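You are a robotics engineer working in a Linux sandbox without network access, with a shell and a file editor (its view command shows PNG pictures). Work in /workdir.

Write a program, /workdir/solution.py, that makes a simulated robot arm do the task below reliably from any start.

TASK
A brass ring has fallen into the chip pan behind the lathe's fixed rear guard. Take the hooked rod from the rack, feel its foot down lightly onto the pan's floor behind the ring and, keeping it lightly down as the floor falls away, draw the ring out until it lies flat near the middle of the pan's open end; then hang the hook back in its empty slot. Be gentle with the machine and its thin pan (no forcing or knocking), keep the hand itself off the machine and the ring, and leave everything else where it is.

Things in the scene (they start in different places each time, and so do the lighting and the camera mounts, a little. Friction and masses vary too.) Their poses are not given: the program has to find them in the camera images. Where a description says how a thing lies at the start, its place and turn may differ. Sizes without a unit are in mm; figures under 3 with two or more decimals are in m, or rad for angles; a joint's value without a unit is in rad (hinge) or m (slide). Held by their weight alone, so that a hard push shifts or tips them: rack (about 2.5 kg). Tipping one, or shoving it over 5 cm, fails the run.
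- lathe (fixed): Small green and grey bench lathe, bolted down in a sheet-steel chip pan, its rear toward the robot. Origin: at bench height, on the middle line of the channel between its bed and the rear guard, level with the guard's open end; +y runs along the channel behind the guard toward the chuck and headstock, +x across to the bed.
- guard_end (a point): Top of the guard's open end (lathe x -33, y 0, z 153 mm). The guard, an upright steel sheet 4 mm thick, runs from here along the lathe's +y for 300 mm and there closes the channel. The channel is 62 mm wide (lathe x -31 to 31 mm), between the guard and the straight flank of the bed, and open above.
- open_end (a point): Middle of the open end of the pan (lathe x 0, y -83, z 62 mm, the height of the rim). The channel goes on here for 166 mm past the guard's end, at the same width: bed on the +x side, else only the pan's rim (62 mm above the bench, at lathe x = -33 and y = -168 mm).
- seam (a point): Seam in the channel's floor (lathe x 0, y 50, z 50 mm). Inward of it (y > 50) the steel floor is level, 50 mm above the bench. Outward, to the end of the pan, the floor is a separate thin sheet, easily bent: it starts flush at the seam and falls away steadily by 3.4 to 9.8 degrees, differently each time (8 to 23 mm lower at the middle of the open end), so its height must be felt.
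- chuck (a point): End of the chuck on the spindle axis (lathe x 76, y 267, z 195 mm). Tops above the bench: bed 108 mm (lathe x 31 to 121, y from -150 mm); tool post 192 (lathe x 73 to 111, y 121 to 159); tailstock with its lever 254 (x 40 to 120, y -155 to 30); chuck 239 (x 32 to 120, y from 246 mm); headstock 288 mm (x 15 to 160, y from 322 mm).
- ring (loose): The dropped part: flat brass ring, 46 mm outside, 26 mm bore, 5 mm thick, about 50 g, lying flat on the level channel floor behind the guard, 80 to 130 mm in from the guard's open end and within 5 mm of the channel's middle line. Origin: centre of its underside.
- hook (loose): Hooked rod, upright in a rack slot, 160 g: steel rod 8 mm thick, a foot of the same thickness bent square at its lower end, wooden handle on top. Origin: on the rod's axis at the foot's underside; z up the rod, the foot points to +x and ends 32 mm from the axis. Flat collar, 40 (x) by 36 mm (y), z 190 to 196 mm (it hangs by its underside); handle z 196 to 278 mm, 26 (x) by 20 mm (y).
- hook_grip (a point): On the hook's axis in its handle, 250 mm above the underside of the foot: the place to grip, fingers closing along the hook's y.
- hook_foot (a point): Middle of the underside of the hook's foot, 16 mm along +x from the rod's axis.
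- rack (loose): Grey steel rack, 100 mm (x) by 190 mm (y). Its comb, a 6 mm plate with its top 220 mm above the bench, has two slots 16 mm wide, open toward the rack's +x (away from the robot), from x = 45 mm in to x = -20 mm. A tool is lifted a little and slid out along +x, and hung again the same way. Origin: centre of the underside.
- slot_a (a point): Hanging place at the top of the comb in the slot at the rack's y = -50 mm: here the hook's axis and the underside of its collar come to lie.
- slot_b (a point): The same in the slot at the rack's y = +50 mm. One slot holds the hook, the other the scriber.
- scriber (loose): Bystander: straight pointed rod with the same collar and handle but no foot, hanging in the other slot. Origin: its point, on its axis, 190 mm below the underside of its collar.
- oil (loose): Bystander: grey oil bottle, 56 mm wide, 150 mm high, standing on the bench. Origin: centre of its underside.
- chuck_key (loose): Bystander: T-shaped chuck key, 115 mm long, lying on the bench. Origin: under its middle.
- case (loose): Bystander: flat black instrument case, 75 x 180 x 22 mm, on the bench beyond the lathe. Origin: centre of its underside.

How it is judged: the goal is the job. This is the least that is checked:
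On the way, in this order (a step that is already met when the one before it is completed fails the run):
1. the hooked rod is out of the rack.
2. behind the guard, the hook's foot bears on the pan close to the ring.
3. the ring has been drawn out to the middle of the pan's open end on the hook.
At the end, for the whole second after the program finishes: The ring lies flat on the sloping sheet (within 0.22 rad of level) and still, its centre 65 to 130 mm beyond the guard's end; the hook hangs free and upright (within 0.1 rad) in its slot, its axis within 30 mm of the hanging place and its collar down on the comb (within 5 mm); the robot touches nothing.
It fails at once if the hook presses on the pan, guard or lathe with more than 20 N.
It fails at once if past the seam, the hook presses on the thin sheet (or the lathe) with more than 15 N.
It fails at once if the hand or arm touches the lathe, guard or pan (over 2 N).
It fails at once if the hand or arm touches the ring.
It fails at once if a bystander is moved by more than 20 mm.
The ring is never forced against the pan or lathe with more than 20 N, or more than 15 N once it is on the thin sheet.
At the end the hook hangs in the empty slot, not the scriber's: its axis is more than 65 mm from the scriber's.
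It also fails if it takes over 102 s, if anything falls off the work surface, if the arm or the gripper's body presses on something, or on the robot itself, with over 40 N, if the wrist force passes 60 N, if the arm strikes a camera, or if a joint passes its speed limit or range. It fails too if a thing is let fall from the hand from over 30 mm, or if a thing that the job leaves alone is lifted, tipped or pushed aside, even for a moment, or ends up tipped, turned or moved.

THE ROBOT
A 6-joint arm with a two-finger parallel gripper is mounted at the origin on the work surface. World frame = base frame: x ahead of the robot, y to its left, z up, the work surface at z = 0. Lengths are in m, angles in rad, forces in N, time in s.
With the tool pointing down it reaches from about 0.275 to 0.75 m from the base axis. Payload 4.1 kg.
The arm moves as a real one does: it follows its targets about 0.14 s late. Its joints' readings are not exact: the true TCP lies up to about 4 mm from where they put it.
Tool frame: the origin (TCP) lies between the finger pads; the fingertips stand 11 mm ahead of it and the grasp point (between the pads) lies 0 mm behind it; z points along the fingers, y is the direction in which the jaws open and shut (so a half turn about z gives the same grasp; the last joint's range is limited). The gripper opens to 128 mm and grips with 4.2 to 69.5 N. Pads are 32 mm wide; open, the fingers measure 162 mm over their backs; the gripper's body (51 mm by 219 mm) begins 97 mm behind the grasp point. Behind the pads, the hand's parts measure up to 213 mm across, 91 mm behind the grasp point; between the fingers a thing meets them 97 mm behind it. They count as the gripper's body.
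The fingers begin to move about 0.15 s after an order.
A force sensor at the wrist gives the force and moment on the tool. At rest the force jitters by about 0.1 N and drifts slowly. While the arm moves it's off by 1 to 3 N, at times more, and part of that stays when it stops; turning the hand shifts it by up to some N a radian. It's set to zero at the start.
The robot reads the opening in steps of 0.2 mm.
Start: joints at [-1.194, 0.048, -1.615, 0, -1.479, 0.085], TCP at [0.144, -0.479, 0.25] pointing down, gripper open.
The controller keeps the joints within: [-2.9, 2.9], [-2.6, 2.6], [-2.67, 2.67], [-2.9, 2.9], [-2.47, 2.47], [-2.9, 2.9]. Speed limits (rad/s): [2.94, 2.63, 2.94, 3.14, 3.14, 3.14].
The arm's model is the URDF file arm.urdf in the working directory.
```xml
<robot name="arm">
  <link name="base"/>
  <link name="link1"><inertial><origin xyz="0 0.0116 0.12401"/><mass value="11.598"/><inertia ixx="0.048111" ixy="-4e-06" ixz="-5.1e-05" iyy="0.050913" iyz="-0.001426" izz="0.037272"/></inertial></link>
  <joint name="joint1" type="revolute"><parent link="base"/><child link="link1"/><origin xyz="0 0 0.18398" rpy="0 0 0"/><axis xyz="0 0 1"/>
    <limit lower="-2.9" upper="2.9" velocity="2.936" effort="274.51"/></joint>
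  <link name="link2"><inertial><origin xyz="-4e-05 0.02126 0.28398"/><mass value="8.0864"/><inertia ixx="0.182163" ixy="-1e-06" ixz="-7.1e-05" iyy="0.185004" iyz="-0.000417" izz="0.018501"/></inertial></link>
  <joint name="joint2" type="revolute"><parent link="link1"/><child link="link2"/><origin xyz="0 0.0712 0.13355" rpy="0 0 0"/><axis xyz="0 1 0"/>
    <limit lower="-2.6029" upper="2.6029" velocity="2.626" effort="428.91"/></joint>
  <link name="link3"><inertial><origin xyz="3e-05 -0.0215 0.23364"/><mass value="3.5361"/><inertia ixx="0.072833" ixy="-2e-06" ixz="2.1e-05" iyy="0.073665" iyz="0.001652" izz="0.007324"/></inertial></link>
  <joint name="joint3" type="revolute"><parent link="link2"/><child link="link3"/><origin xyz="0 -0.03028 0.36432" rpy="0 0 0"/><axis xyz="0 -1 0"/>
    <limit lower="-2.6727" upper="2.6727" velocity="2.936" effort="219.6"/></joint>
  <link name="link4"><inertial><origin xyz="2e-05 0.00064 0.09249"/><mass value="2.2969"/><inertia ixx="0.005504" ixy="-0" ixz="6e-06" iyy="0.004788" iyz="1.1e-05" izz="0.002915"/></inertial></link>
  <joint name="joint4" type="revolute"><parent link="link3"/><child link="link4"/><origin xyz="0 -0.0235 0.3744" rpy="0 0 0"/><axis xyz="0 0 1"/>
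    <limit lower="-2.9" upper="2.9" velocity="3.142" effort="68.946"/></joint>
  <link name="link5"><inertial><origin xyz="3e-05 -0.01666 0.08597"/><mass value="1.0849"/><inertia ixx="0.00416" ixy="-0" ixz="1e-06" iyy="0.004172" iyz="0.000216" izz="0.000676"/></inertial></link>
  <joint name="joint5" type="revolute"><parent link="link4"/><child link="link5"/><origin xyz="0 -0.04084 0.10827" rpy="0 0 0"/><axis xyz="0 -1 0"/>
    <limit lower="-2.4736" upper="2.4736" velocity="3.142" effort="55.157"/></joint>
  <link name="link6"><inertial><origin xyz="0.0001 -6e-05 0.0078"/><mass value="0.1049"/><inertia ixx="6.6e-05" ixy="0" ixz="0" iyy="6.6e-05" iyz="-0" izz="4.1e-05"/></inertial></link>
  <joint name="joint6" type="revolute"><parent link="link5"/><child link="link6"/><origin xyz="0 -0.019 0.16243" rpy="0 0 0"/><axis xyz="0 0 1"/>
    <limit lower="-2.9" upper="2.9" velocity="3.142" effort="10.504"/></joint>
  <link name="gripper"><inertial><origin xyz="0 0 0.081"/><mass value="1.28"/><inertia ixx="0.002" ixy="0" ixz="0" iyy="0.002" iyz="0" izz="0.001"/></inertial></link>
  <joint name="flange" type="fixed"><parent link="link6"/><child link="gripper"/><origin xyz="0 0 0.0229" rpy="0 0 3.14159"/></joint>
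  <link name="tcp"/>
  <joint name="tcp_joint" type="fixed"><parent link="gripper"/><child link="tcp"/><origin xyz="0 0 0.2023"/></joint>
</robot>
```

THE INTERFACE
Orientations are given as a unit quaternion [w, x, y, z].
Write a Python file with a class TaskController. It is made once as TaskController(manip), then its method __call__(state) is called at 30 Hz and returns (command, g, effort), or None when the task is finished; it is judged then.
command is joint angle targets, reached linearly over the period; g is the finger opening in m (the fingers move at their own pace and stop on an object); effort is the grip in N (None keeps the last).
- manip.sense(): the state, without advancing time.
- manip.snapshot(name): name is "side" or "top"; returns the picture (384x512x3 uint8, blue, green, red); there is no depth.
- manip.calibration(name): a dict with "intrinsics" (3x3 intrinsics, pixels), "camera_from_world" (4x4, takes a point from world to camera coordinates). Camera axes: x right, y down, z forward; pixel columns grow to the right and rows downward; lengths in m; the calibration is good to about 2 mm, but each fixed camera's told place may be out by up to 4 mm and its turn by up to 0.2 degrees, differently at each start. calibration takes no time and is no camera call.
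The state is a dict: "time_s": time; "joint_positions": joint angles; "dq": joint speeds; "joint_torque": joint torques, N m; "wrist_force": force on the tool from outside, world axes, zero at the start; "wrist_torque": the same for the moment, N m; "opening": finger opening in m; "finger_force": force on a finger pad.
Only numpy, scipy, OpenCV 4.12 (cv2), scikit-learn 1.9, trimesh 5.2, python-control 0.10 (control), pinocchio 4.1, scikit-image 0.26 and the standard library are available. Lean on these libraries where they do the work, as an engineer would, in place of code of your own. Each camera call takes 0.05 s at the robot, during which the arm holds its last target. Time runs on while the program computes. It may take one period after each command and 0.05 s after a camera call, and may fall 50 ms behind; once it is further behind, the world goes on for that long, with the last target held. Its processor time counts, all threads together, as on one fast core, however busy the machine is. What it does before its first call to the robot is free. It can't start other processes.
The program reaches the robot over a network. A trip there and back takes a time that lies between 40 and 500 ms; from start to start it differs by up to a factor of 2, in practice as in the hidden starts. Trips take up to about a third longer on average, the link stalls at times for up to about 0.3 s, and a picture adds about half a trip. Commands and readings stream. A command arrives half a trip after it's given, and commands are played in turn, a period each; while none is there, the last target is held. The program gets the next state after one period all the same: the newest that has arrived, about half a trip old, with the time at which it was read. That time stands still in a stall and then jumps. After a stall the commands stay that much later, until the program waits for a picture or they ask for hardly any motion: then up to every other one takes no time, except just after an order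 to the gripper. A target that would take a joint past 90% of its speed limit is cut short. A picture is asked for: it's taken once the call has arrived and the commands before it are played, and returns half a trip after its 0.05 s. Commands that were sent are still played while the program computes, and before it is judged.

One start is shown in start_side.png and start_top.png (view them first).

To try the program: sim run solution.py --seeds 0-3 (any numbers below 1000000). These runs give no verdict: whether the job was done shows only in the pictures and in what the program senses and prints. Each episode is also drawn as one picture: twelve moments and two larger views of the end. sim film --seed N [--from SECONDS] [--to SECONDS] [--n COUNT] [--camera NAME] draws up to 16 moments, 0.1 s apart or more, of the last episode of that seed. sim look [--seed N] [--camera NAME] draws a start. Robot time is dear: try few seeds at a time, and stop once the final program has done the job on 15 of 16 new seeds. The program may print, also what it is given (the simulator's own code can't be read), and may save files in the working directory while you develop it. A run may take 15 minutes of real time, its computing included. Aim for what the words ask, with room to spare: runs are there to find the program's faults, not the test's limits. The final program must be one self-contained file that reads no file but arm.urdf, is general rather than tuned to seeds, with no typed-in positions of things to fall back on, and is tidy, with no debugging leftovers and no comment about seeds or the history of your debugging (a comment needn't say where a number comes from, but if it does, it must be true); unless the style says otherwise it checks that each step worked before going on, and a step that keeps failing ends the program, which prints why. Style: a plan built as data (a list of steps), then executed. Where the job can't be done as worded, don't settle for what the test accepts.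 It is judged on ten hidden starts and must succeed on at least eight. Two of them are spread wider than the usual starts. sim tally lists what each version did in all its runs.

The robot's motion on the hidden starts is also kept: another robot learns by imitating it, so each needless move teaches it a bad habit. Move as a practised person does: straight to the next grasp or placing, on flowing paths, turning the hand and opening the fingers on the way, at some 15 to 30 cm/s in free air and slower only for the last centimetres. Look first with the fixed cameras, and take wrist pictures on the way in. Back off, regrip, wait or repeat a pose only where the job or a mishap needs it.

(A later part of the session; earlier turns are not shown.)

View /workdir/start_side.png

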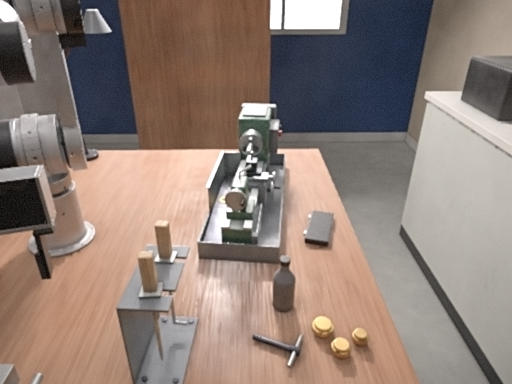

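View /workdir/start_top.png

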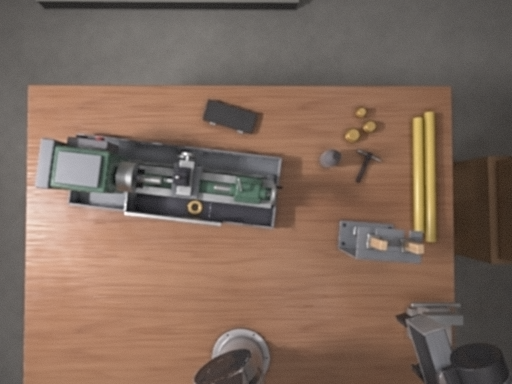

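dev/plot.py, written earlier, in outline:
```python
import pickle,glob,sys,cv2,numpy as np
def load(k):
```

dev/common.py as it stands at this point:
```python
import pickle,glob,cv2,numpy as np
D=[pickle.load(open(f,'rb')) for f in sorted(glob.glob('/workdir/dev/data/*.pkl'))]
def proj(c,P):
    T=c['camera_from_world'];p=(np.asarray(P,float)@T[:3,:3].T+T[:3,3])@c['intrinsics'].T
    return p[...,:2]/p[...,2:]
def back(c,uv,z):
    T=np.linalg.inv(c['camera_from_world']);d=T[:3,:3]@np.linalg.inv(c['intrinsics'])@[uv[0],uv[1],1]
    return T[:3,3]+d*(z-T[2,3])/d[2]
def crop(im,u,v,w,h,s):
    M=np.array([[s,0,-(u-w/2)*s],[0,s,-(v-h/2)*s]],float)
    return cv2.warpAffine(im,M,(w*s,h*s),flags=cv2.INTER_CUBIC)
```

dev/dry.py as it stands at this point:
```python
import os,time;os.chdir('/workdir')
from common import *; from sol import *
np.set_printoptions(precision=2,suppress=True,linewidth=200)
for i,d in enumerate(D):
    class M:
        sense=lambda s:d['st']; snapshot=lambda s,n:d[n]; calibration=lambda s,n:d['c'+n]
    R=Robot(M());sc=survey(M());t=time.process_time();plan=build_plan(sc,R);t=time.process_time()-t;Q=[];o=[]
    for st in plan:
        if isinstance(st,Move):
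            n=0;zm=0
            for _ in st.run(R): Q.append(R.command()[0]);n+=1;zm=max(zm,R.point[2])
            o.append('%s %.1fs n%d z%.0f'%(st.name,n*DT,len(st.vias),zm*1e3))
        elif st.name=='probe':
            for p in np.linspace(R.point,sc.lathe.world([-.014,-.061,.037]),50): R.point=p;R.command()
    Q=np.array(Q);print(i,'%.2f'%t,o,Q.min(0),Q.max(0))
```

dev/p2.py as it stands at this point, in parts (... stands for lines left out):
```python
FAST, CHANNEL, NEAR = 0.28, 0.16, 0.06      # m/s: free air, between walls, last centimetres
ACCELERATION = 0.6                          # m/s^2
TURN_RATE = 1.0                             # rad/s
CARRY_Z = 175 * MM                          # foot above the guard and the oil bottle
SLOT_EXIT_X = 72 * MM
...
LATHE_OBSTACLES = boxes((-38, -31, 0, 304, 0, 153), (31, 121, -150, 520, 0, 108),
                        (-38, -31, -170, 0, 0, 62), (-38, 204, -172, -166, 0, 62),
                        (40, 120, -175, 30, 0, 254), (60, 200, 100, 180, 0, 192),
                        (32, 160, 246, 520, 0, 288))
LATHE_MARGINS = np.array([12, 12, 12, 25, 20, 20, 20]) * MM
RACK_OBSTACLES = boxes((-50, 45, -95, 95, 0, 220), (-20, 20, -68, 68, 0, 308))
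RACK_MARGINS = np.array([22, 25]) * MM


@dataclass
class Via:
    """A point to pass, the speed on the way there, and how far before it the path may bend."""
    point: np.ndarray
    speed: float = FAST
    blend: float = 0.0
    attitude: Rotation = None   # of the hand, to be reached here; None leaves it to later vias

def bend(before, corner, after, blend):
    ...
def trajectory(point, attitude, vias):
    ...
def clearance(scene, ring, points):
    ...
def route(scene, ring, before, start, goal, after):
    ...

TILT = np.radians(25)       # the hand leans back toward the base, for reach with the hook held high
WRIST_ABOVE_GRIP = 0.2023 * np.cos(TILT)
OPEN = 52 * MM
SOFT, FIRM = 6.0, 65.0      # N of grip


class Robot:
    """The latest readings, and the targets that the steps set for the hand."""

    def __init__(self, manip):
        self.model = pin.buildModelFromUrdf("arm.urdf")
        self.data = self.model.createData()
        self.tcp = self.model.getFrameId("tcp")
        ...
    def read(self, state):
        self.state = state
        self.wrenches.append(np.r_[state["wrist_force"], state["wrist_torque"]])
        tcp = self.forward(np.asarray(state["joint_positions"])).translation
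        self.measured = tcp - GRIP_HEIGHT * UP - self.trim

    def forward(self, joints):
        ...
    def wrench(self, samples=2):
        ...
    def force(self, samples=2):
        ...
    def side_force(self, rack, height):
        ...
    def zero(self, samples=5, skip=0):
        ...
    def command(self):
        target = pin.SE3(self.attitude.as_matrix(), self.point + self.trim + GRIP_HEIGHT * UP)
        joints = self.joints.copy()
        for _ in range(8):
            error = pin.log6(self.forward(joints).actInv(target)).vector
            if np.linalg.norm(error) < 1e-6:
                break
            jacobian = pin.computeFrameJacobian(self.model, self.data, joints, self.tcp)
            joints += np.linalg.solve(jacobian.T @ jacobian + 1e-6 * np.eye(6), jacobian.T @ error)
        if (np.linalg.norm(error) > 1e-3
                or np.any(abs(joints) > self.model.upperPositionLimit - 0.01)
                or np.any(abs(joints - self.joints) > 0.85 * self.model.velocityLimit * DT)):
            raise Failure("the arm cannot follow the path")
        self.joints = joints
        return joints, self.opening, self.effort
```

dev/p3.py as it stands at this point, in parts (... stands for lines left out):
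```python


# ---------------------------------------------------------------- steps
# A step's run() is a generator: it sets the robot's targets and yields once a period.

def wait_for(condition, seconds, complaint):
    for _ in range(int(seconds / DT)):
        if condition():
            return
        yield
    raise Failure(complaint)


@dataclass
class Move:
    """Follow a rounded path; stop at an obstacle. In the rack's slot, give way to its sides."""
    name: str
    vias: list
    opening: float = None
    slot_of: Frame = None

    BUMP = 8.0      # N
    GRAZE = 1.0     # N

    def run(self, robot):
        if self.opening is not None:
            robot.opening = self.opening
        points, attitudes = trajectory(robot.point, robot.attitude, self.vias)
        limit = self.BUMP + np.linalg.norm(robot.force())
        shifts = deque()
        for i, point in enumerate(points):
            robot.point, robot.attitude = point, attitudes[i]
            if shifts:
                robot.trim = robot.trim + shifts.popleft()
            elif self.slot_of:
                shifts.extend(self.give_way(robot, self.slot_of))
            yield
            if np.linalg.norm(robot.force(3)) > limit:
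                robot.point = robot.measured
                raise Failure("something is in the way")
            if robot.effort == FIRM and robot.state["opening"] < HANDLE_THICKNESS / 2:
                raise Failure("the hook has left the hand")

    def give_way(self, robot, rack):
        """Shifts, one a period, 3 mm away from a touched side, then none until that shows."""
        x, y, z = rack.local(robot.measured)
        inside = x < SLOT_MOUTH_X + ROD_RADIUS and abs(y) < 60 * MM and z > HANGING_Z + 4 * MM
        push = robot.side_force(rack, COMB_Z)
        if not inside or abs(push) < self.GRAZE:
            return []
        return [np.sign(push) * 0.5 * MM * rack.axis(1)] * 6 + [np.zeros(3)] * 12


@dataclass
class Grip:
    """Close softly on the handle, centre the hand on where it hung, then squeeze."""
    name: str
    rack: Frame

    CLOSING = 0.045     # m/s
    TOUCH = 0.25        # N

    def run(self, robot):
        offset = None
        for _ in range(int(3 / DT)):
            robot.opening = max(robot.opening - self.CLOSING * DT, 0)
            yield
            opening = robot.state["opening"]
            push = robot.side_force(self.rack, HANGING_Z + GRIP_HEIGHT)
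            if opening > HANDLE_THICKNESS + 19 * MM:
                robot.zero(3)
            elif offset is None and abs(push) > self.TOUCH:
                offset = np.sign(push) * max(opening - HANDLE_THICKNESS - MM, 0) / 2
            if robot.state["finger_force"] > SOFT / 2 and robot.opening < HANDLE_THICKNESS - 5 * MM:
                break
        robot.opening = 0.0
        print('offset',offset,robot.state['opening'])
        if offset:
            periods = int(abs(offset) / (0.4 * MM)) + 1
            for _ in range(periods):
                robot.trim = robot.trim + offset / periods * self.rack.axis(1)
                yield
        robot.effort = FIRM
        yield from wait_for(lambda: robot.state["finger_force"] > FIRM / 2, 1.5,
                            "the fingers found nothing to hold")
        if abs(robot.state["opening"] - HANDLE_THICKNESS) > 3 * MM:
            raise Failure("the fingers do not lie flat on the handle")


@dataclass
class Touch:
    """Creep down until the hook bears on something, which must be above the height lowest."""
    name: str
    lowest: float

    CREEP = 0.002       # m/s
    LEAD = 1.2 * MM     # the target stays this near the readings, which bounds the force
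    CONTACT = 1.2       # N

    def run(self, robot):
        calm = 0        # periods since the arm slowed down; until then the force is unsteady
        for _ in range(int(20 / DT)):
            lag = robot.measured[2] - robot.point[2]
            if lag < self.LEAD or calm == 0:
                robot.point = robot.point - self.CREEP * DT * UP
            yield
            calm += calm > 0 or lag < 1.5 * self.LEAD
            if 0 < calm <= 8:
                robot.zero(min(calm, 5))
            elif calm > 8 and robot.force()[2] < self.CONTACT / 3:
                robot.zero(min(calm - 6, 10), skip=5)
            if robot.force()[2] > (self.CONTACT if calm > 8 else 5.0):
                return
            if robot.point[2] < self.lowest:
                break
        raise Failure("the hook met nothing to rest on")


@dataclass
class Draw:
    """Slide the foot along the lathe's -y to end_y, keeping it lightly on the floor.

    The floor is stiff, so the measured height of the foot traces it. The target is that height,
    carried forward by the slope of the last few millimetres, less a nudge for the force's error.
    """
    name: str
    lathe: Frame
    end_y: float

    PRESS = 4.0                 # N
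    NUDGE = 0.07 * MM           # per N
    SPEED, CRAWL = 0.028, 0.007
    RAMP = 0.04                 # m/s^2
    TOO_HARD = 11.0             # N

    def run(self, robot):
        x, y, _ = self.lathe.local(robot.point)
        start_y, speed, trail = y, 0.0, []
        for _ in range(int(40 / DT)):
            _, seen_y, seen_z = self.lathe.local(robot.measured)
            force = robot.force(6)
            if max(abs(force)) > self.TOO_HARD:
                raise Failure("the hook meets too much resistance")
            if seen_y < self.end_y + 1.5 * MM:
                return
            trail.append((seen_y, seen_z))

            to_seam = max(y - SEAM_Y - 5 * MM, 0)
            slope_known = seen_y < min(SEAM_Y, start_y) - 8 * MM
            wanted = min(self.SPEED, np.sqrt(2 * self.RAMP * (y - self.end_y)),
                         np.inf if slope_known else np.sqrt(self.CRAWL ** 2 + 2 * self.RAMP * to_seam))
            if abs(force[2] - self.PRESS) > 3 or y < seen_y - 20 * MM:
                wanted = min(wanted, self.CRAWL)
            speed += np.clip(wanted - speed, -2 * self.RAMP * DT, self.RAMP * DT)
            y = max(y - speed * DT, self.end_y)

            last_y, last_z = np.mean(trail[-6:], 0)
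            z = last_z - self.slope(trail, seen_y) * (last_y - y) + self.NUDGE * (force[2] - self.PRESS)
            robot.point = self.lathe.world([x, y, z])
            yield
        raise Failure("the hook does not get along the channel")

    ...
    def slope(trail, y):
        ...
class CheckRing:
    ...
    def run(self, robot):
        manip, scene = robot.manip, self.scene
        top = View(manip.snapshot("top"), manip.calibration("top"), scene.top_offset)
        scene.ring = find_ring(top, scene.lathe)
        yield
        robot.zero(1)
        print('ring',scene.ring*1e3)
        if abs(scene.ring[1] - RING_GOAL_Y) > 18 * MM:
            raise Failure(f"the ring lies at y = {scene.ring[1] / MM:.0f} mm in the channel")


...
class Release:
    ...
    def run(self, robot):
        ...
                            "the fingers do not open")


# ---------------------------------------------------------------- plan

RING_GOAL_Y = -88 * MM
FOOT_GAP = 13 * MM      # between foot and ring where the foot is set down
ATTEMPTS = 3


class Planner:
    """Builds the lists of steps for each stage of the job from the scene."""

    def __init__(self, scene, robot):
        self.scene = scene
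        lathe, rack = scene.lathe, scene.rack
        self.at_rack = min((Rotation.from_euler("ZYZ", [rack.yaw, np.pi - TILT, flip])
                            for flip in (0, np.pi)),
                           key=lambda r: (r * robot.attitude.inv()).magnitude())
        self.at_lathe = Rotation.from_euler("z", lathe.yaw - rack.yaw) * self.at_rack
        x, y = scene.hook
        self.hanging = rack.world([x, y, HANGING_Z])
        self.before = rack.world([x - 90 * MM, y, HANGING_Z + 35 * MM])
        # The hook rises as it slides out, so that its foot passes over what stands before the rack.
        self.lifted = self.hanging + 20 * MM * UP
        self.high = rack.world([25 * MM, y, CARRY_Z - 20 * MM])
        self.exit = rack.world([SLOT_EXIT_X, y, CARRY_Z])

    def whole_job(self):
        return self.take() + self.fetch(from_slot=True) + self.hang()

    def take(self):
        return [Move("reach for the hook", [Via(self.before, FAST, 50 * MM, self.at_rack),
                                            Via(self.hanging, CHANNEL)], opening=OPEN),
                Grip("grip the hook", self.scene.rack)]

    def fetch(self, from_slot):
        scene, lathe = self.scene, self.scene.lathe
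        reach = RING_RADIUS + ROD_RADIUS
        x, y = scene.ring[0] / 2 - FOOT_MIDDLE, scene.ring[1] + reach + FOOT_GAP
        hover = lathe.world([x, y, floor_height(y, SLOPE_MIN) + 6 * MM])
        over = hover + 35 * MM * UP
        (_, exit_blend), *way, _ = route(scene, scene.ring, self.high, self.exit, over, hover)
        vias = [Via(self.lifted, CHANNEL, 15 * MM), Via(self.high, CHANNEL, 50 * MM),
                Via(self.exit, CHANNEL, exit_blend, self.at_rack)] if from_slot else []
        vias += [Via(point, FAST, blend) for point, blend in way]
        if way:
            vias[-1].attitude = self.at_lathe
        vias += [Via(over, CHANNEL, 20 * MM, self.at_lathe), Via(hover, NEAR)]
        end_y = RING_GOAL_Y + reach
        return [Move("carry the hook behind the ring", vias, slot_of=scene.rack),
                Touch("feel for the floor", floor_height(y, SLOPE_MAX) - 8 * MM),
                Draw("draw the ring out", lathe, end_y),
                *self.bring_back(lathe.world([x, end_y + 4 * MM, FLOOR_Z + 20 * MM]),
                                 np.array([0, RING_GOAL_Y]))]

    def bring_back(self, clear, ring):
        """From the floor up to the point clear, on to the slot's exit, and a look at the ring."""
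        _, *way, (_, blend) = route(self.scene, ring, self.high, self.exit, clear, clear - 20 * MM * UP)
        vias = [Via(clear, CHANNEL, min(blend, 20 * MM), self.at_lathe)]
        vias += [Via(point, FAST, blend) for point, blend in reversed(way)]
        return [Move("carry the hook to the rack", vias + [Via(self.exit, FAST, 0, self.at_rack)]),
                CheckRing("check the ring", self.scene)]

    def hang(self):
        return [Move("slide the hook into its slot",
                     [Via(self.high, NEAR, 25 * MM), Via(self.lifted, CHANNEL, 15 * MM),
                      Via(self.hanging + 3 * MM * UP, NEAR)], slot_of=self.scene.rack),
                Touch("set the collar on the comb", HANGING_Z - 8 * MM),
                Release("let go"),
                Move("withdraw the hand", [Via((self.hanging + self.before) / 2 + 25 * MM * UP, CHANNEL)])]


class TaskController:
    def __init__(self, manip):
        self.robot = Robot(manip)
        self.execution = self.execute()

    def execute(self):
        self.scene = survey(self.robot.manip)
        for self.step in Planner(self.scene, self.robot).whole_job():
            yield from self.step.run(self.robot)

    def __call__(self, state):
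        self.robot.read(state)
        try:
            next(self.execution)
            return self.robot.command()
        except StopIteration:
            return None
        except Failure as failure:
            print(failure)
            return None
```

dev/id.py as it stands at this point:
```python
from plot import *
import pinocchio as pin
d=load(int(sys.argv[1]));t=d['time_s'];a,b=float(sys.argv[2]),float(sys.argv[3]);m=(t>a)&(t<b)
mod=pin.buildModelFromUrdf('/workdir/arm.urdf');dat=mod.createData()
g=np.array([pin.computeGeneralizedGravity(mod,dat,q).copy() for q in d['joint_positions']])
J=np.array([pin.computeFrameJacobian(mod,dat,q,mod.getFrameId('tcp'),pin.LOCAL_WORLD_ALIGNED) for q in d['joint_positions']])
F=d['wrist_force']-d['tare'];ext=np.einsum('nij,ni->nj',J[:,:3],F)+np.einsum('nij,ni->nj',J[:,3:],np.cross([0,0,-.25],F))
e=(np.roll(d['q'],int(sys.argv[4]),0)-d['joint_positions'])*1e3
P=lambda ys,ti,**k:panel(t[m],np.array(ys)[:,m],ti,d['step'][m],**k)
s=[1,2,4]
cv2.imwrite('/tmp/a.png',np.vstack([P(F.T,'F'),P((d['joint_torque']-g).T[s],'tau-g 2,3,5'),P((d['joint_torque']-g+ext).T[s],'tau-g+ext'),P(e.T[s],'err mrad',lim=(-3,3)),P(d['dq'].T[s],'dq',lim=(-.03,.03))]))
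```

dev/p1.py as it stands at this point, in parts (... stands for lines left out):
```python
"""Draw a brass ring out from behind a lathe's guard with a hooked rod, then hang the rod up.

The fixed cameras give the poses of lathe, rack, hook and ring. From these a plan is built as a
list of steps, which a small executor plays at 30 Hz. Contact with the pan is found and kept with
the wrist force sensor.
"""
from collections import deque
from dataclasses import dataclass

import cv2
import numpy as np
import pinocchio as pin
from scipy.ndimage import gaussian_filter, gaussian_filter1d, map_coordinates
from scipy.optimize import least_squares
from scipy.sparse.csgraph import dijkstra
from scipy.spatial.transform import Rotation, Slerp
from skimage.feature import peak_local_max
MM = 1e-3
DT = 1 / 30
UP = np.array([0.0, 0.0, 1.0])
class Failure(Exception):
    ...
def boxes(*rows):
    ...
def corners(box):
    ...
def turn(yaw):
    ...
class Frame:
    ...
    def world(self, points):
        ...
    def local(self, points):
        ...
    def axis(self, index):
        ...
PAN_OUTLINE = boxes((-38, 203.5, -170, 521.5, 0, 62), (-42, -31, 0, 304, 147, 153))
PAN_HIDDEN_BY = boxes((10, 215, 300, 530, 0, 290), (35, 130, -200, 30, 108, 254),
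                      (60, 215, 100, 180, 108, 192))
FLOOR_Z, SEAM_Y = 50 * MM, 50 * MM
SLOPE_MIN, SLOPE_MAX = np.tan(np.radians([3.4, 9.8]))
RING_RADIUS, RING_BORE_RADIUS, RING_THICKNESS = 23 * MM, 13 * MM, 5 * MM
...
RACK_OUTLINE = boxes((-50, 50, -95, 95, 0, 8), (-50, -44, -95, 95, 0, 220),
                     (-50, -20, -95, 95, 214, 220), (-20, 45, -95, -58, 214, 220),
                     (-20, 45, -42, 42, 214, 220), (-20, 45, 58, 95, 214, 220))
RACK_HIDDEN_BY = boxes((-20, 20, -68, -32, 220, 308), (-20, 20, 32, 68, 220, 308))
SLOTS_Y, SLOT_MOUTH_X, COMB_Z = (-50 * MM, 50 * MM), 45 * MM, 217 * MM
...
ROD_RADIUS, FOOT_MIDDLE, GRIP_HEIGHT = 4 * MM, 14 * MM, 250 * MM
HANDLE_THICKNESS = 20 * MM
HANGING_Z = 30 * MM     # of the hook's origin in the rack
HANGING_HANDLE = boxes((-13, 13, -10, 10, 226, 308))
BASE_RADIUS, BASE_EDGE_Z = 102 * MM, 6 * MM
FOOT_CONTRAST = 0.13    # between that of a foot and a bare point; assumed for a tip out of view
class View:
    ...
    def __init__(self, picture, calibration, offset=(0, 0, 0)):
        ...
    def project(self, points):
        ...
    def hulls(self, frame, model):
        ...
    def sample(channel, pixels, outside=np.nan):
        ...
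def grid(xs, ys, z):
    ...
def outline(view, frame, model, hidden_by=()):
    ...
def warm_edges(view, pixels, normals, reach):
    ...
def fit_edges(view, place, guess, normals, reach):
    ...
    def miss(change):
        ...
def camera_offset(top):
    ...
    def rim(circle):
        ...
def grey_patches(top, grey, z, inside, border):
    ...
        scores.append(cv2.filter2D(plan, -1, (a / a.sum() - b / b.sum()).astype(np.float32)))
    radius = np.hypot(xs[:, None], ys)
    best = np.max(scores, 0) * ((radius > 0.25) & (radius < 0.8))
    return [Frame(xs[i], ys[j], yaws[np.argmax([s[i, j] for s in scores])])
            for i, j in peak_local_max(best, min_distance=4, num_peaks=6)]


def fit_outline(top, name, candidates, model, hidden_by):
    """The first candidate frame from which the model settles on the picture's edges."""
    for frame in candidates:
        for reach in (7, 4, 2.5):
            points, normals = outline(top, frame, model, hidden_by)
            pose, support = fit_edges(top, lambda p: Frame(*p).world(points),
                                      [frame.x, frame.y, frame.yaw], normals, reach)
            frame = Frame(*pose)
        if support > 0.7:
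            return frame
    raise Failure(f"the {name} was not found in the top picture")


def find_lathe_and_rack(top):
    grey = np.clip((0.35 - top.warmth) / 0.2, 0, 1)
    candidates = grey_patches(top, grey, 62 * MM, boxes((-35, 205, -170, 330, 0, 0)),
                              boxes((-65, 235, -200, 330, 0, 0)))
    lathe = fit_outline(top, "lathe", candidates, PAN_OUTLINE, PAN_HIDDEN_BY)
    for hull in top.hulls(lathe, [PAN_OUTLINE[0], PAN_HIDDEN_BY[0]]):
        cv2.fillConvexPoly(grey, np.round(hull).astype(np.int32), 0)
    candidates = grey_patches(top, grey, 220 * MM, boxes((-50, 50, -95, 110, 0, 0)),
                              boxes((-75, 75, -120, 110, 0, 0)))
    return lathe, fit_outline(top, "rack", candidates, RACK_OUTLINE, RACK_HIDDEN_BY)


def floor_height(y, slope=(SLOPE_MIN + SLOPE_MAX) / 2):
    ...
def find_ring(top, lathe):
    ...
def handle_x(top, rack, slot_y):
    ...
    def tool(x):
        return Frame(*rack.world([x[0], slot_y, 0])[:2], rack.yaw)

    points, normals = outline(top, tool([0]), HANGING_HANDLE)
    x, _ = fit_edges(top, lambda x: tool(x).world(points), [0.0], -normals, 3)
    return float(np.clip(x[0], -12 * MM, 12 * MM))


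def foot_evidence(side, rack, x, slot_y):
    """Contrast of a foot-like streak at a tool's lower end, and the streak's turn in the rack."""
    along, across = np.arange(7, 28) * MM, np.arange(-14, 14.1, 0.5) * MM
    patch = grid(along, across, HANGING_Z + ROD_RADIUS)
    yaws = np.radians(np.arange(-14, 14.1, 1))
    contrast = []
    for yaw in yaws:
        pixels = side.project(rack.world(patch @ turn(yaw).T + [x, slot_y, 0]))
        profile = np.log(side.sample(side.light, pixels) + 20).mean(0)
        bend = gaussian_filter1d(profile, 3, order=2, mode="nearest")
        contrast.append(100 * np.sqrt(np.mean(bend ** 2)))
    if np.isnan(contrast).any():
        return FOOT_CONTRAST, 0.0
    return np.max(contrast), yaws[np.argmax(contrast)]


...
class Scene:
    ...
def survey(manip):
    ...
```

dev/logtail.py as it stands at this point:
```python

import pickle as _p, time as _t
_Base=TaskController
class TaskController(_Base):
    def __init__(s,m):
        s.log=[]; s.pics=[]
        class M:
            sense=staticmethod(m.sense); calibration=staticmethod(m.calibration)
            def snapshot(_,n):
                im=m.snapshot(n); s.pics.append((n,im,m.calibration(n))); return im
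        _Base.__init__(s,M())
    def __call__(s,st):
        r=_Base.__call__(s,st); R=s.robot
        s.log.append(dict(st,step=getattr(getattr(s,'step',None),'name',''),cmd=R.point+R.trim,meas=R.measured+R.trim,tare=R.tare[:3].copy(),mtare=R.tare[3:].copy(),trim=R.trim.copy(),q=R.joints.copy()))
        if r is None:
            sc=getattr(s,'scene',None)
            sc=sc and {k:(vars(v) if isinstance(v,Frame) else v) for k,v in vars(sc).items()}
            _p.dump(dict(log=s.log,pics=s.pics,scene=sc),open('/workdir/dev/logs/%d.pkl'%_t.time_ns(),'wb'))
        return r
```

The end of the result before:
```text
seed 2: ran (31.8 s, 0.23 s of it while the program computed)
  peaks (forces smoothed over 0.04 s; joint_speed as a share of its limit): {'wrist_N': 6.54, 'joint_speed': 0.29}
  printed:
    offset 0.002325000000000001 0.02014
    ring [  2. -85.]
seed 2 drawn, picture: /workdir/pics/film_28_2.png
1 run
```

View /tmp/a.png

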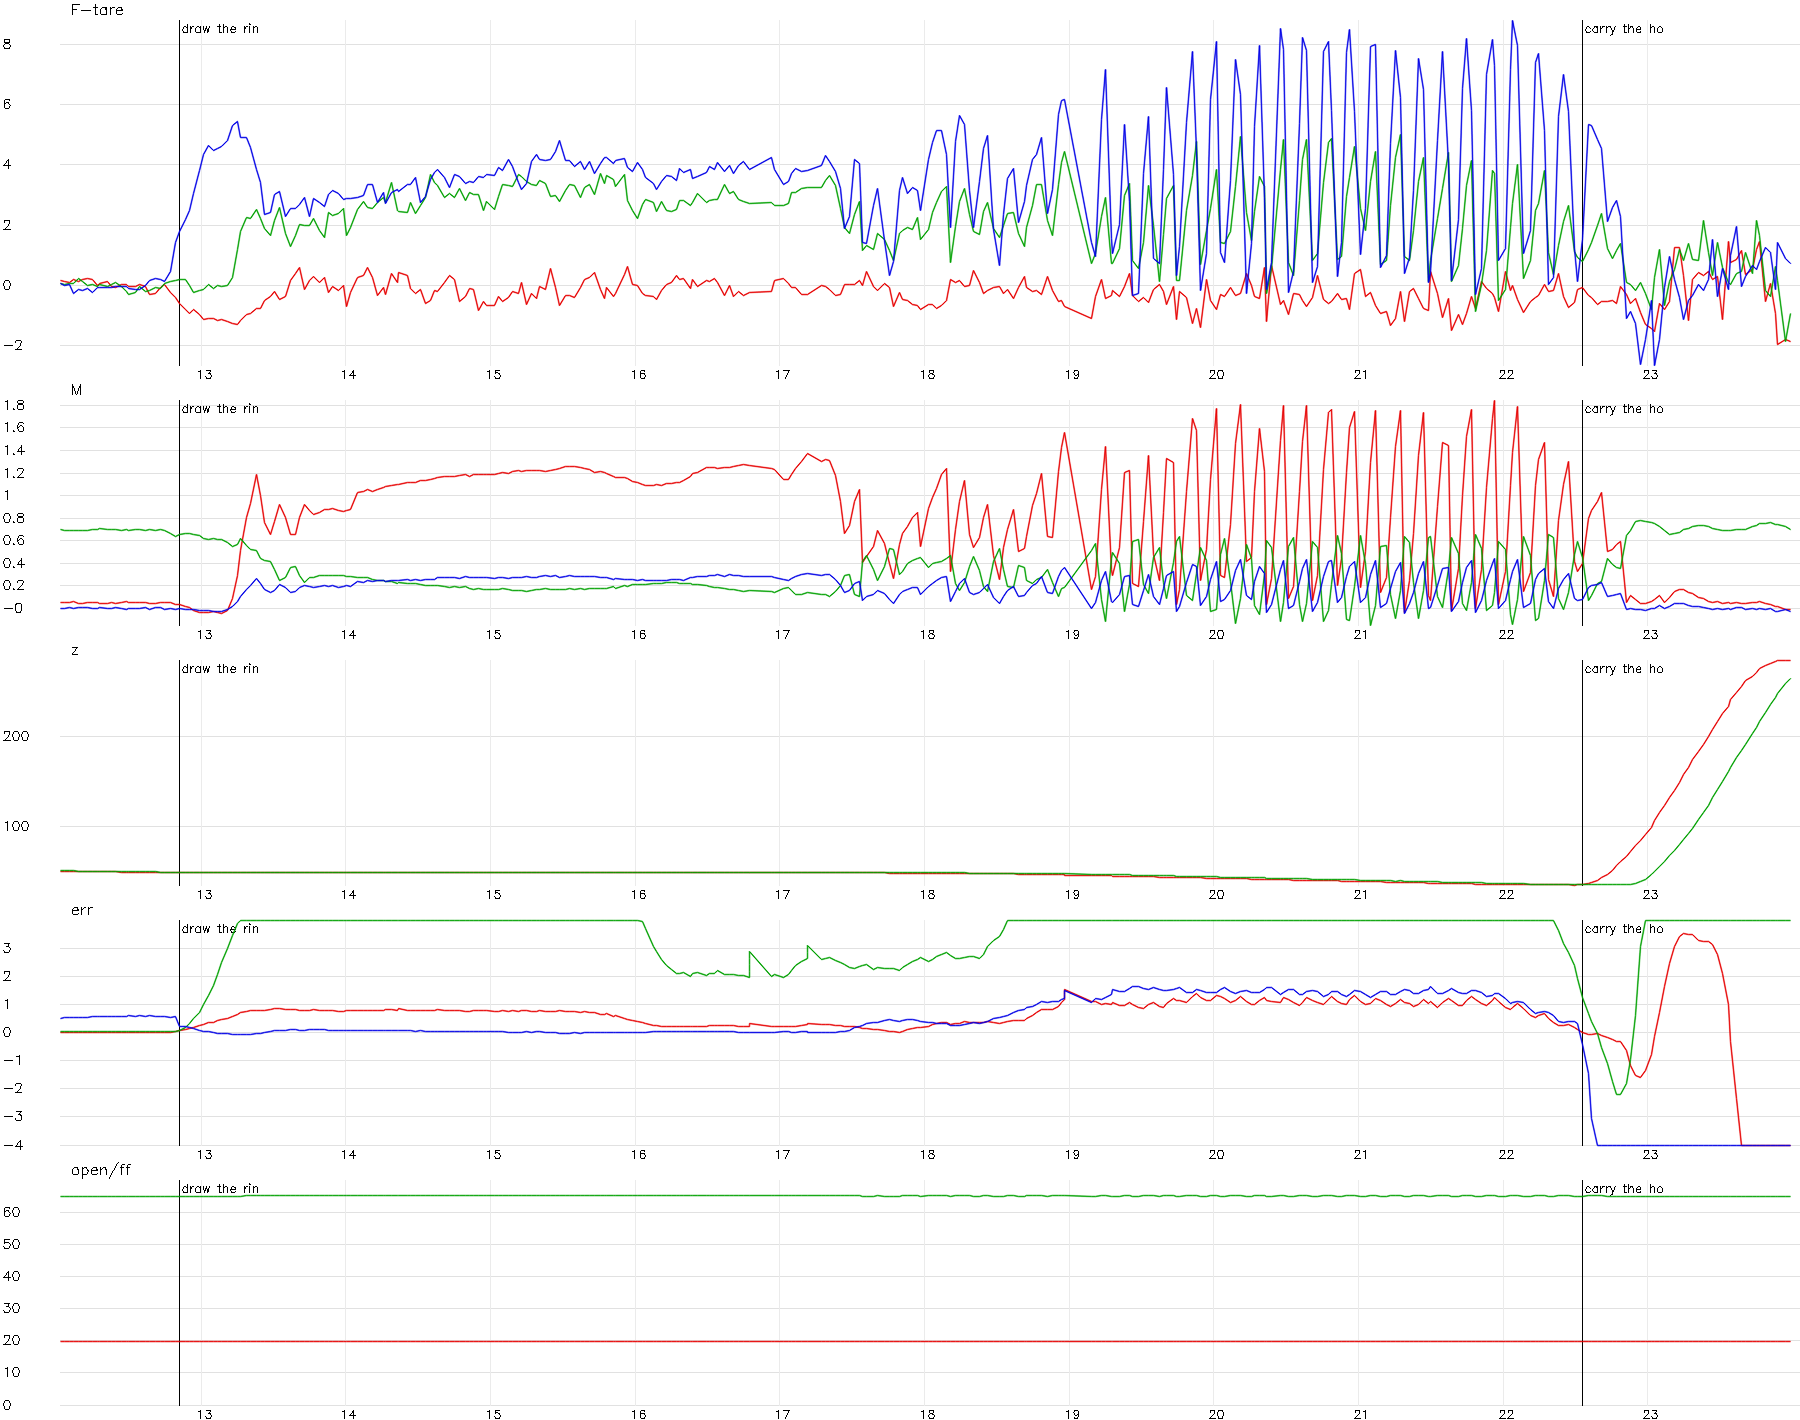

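```bash
cd /workdir/dev; python - <<'E'
s=open('p2.py').read()
s=s.replace("""        tcp = self.forward(np.asarray(state["joint_positions"])).translation
        self.measured = tcp - GRIP_HEIGHT * UP - self.trim
""","""        pose = self.forward(np.asarray(state["joint_positions"]))
        self.measured = pose.translation - rod(pose.rotation) - self.trim
""")
s=s.replace("""        target = pin.SE3(self.attitude.as_matrix(), self.point + self.trim + GRIP_HEIGHT * UP)
""","""        rotation = self.attitude.as_matrix()
        target = pin.SE3(rotation, self.point + self.trim + rod(rotation))
""")
s=s.replace("class Robot:",'''def rod(rotation):
    """From the hook's origin to its grip: as upright as the hand's closing direction allows."""
    axis = UP - rotation[2, 1] * rotation[:, 1]
    return GRIP_HEIGHT * axis / np.linalg.norm(axis)


class Robot:''')
open('p2.py','w').write(s)
s=open('p3.py').read()
s=s.replace("""* self.at_rack
        x, y""","""* self.at_rack
        self.leaning = Rotation.from_rotvec(LEAN * lathe.axis(0)) * self.at_lathe
        x, y""")
s=s.replace("Via(over, CHANNEL, 20 * MM, self.at_lathe)","Via(over, CHANNEL, 20 * MM, self.leaning)")
s=s.replace("min(blend, 20 * MM), self.at_lathe)]","min(blend, 20 * MM), self.leaning)]")
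s=s.replace("""for point, blend in reversed(way)]
""","""for point, blend in reversed(way)]
        if way:
            vias[1].attitude = self.at_lathe
""")
s=s.replace("ATTEMPTS = 3","LEAN = np.radians(8)    # the handle leads the foot, which would otherwise judder down the slope\nATTEMPTS = 3")
open('p3.py','w').write(s)
E
cat p1.py p2.py p3.py logtail.py > try.py; cd ..; sim run dev/try.py --seeds 2-3; cd dev; cat > multi.py <<'E'
from plot import *
n=int(sys.argv[1]);o=[]
for k in range(-n,0):
    d=load(k);t=d['time_s'];m=(d['step']=='draw the ring out');i=np.where(m)[0]
    if not len(i): continue
    m=(t>t[i[0]]-1)&(t<t[i[-1]]+.7);F=d['wrist_force']-d['tare']
    o.append(panel(t[m],F[m].T,'%d slope %.1f'%(k,np.degrees((d['meas'][i[0],2]-d['meas'][i[-1],2])/.111)),d['step'][m],W=900,lim=(-2,10)))
if len(o)%2:o.append(o[0]*0)
cv2.imwrite('/tmp/a.png',np.vstack([np.hstack(o[i:i+2]) for i in range(0,len(o),2)]))
E
python multi.py 2
```

View /tmp/a.png

```text
seed 2: ran (31.99 s, 0.24 s of it while the program computed)
  peaks (forces smoothed over 0.04 s; joint_speed as a share of its limit): {'wrist_N': 5.71, 'joint_speed': 0.27}
  printed:
    offset 0.0025150000000000003 0.02014
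    ring [ -2. -86.]
seed 3: ran (33.43 s, 0.26 s of it while the program computed)
  peaks (forces smoothed over 0.04 s; joint_speed as a share of its limit): {'wrist_N': 6.02, 'joint_speed': 0.28}
  printed:
    offset 0.0032750000000000006 0.02109
    ring [  2. -86.]
seed 2 drawn, picture: /workdir/pics/film_30_2.png
seed 3 drawn, picture: /workdir/pics/film_30_3.png
2 run
```

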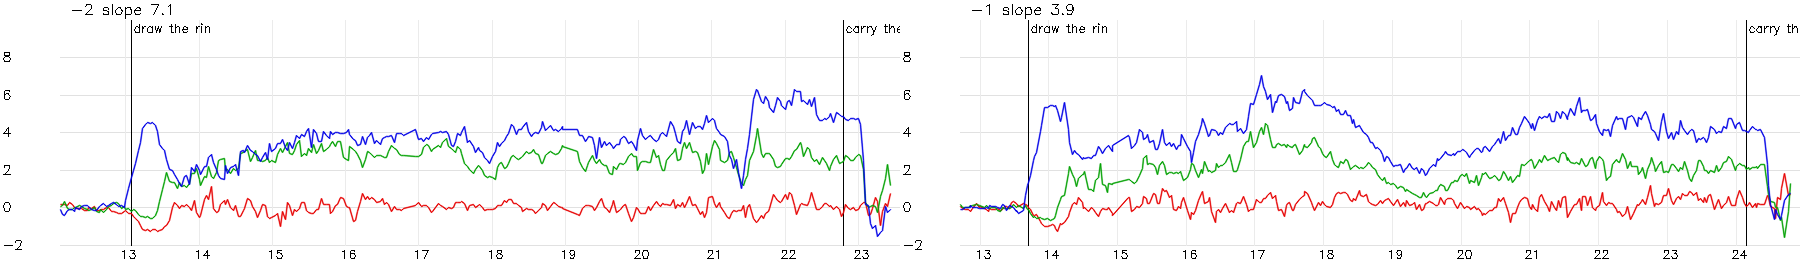

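```bash
cd /workdir/dev; python - <<'E'
s=open('p1.py').read()
def rep(a,b):
    global s
    assert a in s,a
    s=s.replace(a,b)
rep("from collections import deque\nfrom dataclasses import dataclass\n","from collections import Counter, deque\nfrom collections.abc import Callable\nfrom dataclasses import dataclass, field\n")
a=s.index("def fit_outline");b=s.index("def find_lathe_and_rack")
s=s[:a]+'''def fit_outline(top, name, candidates, model, hidden_by):
    """The frame in which the model best follows the picture's edges, starting from candidates."""
    best, best_support = None, 0.5
    for frame in candidates:
        for reach in (7, 4, 2.5):
            points, normals = outline(top, frame, model, hidden_by)
            pose, support = fit_edges(top, lambda p: Frame(*p).world(points),
                                      [frame.x, frame.y, frame.yaw], normals, reach)
            frame = Frame(*pose)
        if support > best_support:
            best, best_support = frame, support
        if support > 0.8:
            break
    if best is None:
        raise Failure(f"the {name} was not found in the top picture")
    return best


'''+s[b:]
a=s.index("def foot_evidence")
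s=s[:a]+'''def foot_contrast(side, rack, x, slot_y):
    """How strongly the side picture shows a foot-like streak at the lower end of a tool."""
    patch = grid(np.arange(7, 28) * MM, np.arange(-14, 14.1, 0.5) * MM, HANGING_Z + ROD_RADIUS)
    contrast = []
    for yaw in np.radians(np.arange(-14, 15, 2)):
        pixels = side.project(rack.world(patch @ turn(yaw).T + [x, slot_y, 0]))
        profile = np.log(side.sample(side.light, pixels) + 20).mean(0)
        ridge = gaussian_filter1d(profile, 3, order=2, mode="nearest")
        contrast.append(100 * np.sqrt(np.mean(ridge ** 2)))
    return FOOT_CONTRAST if np.isnan(contrast).any() else max(contrast)


@dataclass
class Scene:
    lathe: Frame
    rack: Frame
    hook: np.ndarray        # x, y of the hanging hook in the rack's frame
    ring: np.ndarray        # x, y in the lathe's frame
    top_offset: np.ndarray  # the top camera's error


def survey(manip):
    top, side = [View(manip.snapshot(name), manip.calibration(name)) for name in ("top", "side")]
    top.offset = camera_offset(top)
    lathe, rack = find_lathe_and_rack(top)
    tools = [np.array([handle_x(top, rack, y), y]) for y in SLOTS_Y]
    feet = [foot_contrast(side, rack, *tool) for tool in tools]
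    if max(feet) < FOOT_CONTRAST / 2:
        raise Failure("neither tool in the rack shows a foot")
    return Scene(lathe, rack, tools[np.argmax(feet)], find_ring(top, lathe), top.offset)
'''
open('p1.py','w').write(s)

s=open('p3.py').read()
rep('''# A step's run() is a generator: it sets the robot's targets and yields once a period.

''','''
@dataclass
class Step:
    """run() is a generator: it sets the robot's targets, yields once a period, raises Failure
    if the step did not work, and may return further steps for the plan."""
    name: str
    retry: Callable = field(default=list, kw_only=True)         # makes the plan after a failure
    wind_up: list = field(default_factory=list, kw_only=True)   # the plan on giving up


''')
for c in("Move","Grip","Touch","Draw","CheckRing","Release"): rep("class %s:"%c,"class %s(Step):"%c)
s=s.replace('"""\n    name: str\n    vias','"""\n    vias').replace('"""\n    name: str\n    rack','"""\n    rack').replace('"""\n    name: str\n    lowest','"""\n    lowest').replace('"""\n    name: str\n    lathe','"""\n    lathe').replace('"""\n    name: str\n    scene','"""\n    scene')
rep("class Release(Step):\n    name: str\n",'class Release(Step):\n    """Open the fingers clear of the handle."""\n')
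rep("@dataclass\nclass Move",'''@dataclass
class Look(Step):
    """Find everything with the fixed cameras and plan the job."""

    def run(self, robot):
        planner = Planner(survey(robot.manip), robot)
        robot.point, robot.trim = robot.point + robot.trim, np.zeros(3)
        yield
        return planner.take() + planner.fetch(from_slot=True) + planner.hang()


@dataclass
class Move''')
rep("BUMP = 8.0      # N","BUMP = 9.0      # N")
rep("        print('offset',offset,robot.state['opening'])\n","");rep("        print('ring',scene.ring*1e3)\n","")
rep("max(opening - HANDLE_THICKNESS - MM, 0) / 2","np.clip((opening - HANDLE_THICKNESS - MM) / 2, 0, 7 * MM)")
a=s.index("        calm = 0  ");b=s.index("@dataclass\nclass Draw")
s=s[:a]+'''        first_tare = robot.tare
        calm = 0        # periods since the arm slowed down; only then is the force steady
        for _ in range(int(15 / DT)):
            lag = robot.measured[2] - robot.point[2]
            if lag < self.LEAD or calm == 0:
                robot.point = robot.point - self.CREEP * DT * UP
            yield
            if calm or lag < 1.5 * self.LEAD:
                calm += 1
            force = robot.force()[2]
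            if calm > 8 and force > self.CONTACT:
                return
            if force + robot.tare[2] - first_tare[2] > self.EARLY_CONTACT:
                robot.tare = first_tare
                return
            if 0 < calm <= 8:
                robot.zero(min(calm, 5))
            elif calm > 8 and force < self.CONTACT / 3:
                robot.zero(min(calm - 6, 10), skip=5)
            if robot.point[2] < self.lowest:
                break
        raise Failure("the hook met nothing to rest on")


'''+s[b:]
rep("    CONTACT = 1.2       # N\n","    CONTACT = 1.2       # N above the readings of a moment ago\n    EARLY_CONTACT = 5.0  # N above the zero from before the approach\n")
rep("PRESS = 4.0 ","PRESS = 4.5 ");rep("NUDGE = 0.07 * MM ","NUDGE = 0.075 * MM")
rep("SPEED, CRAWL = 0.028, 0.007\n","SPEED, CRAWL = 0.028, 0.007  # m/s; crawl over the seam and when the force is off\n")
rep('''            to_seam = max(y - SEAM_Y - 5 * MM, 0)
            slope_known = seen_y < min(SEAM_Y, start_y) - 8 * MM
            wanted = min(self.SPEED, np.sqrt(2 * self.RAMP * (y - self.end_y)),
                         np.inf if slope_known else np.sqrt(self.CRAWL ** 2 + 2 * self.RAMP * to_seam))
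''','''            wanted = min(self.SPEED, np.sqrt(2 * self.RAMP * (y - self.end_y)))
            if seen_y > min(SEAM_Y, start_y) - 8 * MM:
                to_seam = max(y - SEAM_Y - 5 * MM, 0)
                wanted = min(wanted, np.sqrt(self.CRAWL ** 2 + 2 * self.RAMP * to_seam))
''')
rep('''            z = last_z - self.slope(trail, seen_y) * (last_y - y) + self.NUDGE * (force[2] - self.PRESS)
            robot.point = self.lathe.world([x, y, z])''','''            floor = last_z - self.slope(trail, seen_y) * (last_y - y)
            robot.point = self.lathe.world([x, y, floor + self.NUDGE * (force[2] - self.PRESS)])''')
rep('''        scene.ring = find_ring(top, scene.lathe)
        yield
        robot.zero(1)
''','''        yield
        robot.zero(1)
        scene.ring = None   # stays unknown if it is not found
        scene.ring = find_ring(top, scene.lathe)
''')
a=s.index("class Planner")
s=s[:a]+'''class Planner:
    """Builds the lists of steps for each stage of the job, and for recovering from a mishap."""

    def __init__(self, scene, robot):
        self.scene, self.robot = scene, robot
        lathe, rack = scene.lathe, scene.rack
        self.at_rack = min((Rotation.from_euler("ZYZ", [rack.yaw, np.pi - TILT, flip])
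                            for flip in (0, np.pi)),
                           key=lambda r: (r * robot.attitude.inv()).magnitude())
        self.at_lathe = Rotation.from_euler("z", lathe.yaw - rack.yaw) * self.at_rack
        self.leaning = Rotation.from_rotvec(LEAN * lathe.axis(0)) * self.at_lathe
        x, y = scene.hook
        self.hanging = rack.world([x, y, HANGING_Z])
        self.before = rack.world([x - 90 * MM, y, HANGING_Z + 35 * MM])
        # The hook rises as it slides out, so that its foot passes over what stands before the rack.
        self.lifted = self.hanging + 20 * MM * UP
        self.high = rack.world([25 * MM, y, CARRY_Z - 20 * MM])
        self.exit = rack.world([SLOT_EXIT_X, y, CARRY_Z])

    def take(self):
        vias = [Via(self.before, FAST, 50 * MM, self.at_rack), Via(self.hanging, CHANNEL)]
        return [Move("reach for the hook", vias, opening=OPEN),
                Grip("grip the hook", self.scene.rack, retry=self.start_over)]

    def fetch(self, from_slot):
        """From the slot, or from its exit, to the ring, along the channel and back to the exit."""
        scene, lathe = self.scene, self.scene.lathe
        reach = RING_RADIUS + ROD_RADIUS
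        x = np.clip(scene.ring[0] / 2, -3 * MM, 3 * MM) - FOOT_MIDDLE
        y, end_y = scene.ring[1] + reach + FOOT_GAP, RING_GOAL_Y + reach
        hover = lathe.world([x, y, floor_height(y, SLOPE_MIN) + 5 * MM])
        over = hover + 35 * MM * UP
        (_, exit_blend), *way, _ = route(scene, scene.ring, self.high, self.exit, over, hover)
        vias = [Via(self.lifted, CHANNEL, 15 * MM), Via(self.high, CHANNEL, 50 * MM),
                Via(self.exit, CHANNEL, exit_blend, self.at_rack)] if from_slot else []
        vias += self.crossing(way)
        vias += [Via(over, CHANNEL, 20 * MM, self.leaning), Via(hover, NEAR)]
        return [Move("carry the hook behind the ring", vias, slot_of=scene.rack),
                Touch("feel for the floor", floor_height(y, SLOPE_MAX) - 8 * MM,
                      retry=self.lift_out),
                Draw("draw the ring out", lathe, end_y, retry=self.lift_out),
                *self.bring_back(lathe.world([x, end_y + 4 * MM, FLOOR_Z + 20 * MM]),
                                 np.array([0, RING_GOAL_Y]))]

    def crossing(self, way):
        """Vias from the rack toward the lathe; by the last the hook is square to the channel."""
        return [Via(point, FAST, blend, self.at_lathe if i == len(way) - 1 else None)
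                for i, (point, blend) in enumerate(way)]

    def bring_back(self, clear, ring):
        """From the floor up to the point clear, on to the slot's exit, and a look at the ring."""
        _, *way, (_, blend) = route(self.scene, ring, self.high, self.exit, clear,
                                    clear - 20 * MM * UP)
        vias = [Via(clear, CHANNEL, min(blend, 20 * MM), self.leaning), *self.crossing(way)[::-1],
                Via(self.exit, FAST, attitude=self.at_rack)]
        return [Move("carry the hook to the rack", vias),
                CheckRing("check the ring", self.scene, retry=self.fetch_again, wind_up=self.hang())]

    def hang(self):
        vias = [Via(self.high, NEAR, 25 * MM), Via(self.lifted, CHANNEL, 15 * MM),
                Via(self.hanging + 2.5 * MM * UP, NEAR)]
        away = (self.hanging + self.before) / 2 + 25 * MM * UP
        return [Move("slide the hook into its slot", vias, slot_of=self.scene.rack,
                     retry=self.hang_again),
                Touch("set the collar on the comb", HANGING_Z - 8 * MM, retry=self.hang_again),
                Release("let go"),
                Move("withdraw the hand", [Via(away, CHANNEL)])]

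    def start_over(self):
        return [Release("let go"), Move("back off", [Via(self.before, CHANNEL)]), *look()]

    def lift_out(self):
        clear = np.r_[self.robot.point[:2], FLOOR_Z + 30 * MM]
        return self.bring_back(clear, self.scene.ring) + self.hang()

    def fetch_again(self):
        if self.scene.ring is None or self.scene.ring[1] < RING_GOAL_Y:
            return []
        return self.fetch(from_slot=False) + self.hang()

    def hang_again(self):
        vias = [Via(self.exit, NEAR)]
        if self.robot.point[2] < self.high[2]:
            vias.insert(0, Via(self.high, CHANNEL, 25 * MM))
        return [Move("back out of the slot", vias, slot_of=self.scene.rack), *self.hang()]


def look():
    return [Look("look at the bench", retry=look)]


class TaskController:
    """Plays the plan step by step. A failed step's retry replaces the rest of the plan."""

    def __init__(self, manip):
        self.robot = Robot(manip)
        self.execution = self.execute(deque(look()))

    def execute(self, plan):
        failures = Counter()
        while plan:
            step = plan.popleft()
            try:
                plan.extend((yield from step.run(self.robot)) or [])
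            except Failure as failure:
                failures[step.name] += 1
                retry = step.retry() if failures[step.name] < ATTEMPTS else []
                print(f"{step.name}: {failure}; {'trying again' if retry else 'giving up'}")
                plan = deque(retry or step.wind_up)
                yield

    def __call__(self, state):
        self.robot.read(state)
        try:
            next(self.execution)
            return self.robot.command()
        except StopIteration:
            return None
        except Failure as failure:
            print(f"stopped: {failure}")
            return None
'''
open('p3.py','w').write(s)
E
cat p1.py p2.py p3.py > ../solution.py
python - <<'E'
s=open('/workdir/dev/logtail.py').read()
s=s.replace("_Base=TaskController","""_cur={}
def _wrap(c):
    f=c.run
    def run(self,R):
        _cur['step']=self.name
        if hasattr(self,'scene'): _cur['scene']=self.scene
        return f(self,R)
    c.run=run
for _c in Step.__subclasses__(): _wrap(_c)
_Base=TaskController""").replace("getattr(getattr(s,'step',None),'name','')","_cur.get('step','')").replace("sc=getattr(s,'scene',None)","sc=_cur.get('scene')").replace("if r is None:","if r is None:\n            print('end',s.log[-1]['time_s'],_cur['step'],'ring',_cur.get('scene') and _cur['scene'].ring,'trim',R.trim.round(4))")
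open('/workdir/dev/logtail.py','w').write(s)
E
cat > dry.py <<'E'
import os,time,sys;os.chdir('/workdir');sys.path.insert(0,'/workdir')
from common import *; from solution import *
import solution
np.set_printoptions(precision=2,suppress=True,linewidth=200)
truth='abbbbabbbababbbbabba'
for i,d in enumerate(D):
    class M:
        sense=lambda s:d['st']; snapshot=lambda s,n:d[n]; calibration=lambda s,n:d['c'+n]
    assert 'ab'[int(survey(M()).hook[1]>0)]==truth[i]
rng=np.random.default_rng(0);n=0;U=rng.uniform;worst=[]
pan=np.array([[x,y,0] for x in np.arange(-40,206,10) for y in np.arange(-172,100,10)])*MM
while n<250:
    L=Frame(U(.43,.63),U(-.14,.17),U(-.2,.2));K=Frame(U(.32,.58),U(-.5,-.2),U(-.28,.28))
    if np.any(np.all(abs(K.local(L.world(pan))[:,:2])<[.058,.103],1)): continue
    n+=1
    sc=Scene(L,K,np.array([U(-.005,.005),rng.choice([-.05,.05])]),np.array([U(-.007,.007),U(.078,.132)]),np.zeros(3))
    R=Robot(M());name='plan';P=[]
    try:
        p=Planner(sc,R)
        for st in p.take()+p.fetch(True)+p.hang():
            name=st.name
            if isinstance(st,Move):
                pts,att=trajectory(R.point,R.attitude,st.vias)
                for k in range(len(pts)):
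                    R.point,R.attitude=pts[k],att[k];R.command()
                    if 'carry' in name and not(abs(K.local(pts[k])[1]-sc.hook[1])<.002 and K.local(pts[k])[0]<.072) and pts[k][2]>.085: P.append(pts[k])
            elif isinstance(st,Draw):
                for q in np.linspace(R.point,L.world([-.014,-.061,.032]),50): R.point=q;R.command()
        worst.append(clearance(sc,sc.ring,np.array(P)).min())
    except Failure as f: print(name,f,np.array([L.x,L.y,L.yaw,K.x,K.y,K.yaw,sc.hook[1]]),R.point)
print(np.sort(worst)[:10]*1e3)
E
OMP_NUM_THREADS=1 python dry.py
```

```text
carry the hook behind the ring the arm cannot follow the path [ 0.56 -0.04 -0.1   0.56 -0.5   0.27 -0.05] [ 0.6  -0.54  0.15]
carry the hook behind the ring the arm cannot follow the path [ 0.47  0.08 -0.16  0.58 -0.49  0.27 -0.05] [ 0.61 -0.54  0.13]
carry the hook behind the ring the arm cannot follow the path [ 0.52 -0.06 -0.19  0.56 -0.49  0.2  -0.05] [ 0.61 -0.53  0.16]
[-4.5  -4.12 -4.09 -4.06 -4.06 -4.02 -3.92 -3.91 -3.9  -3.81]
```

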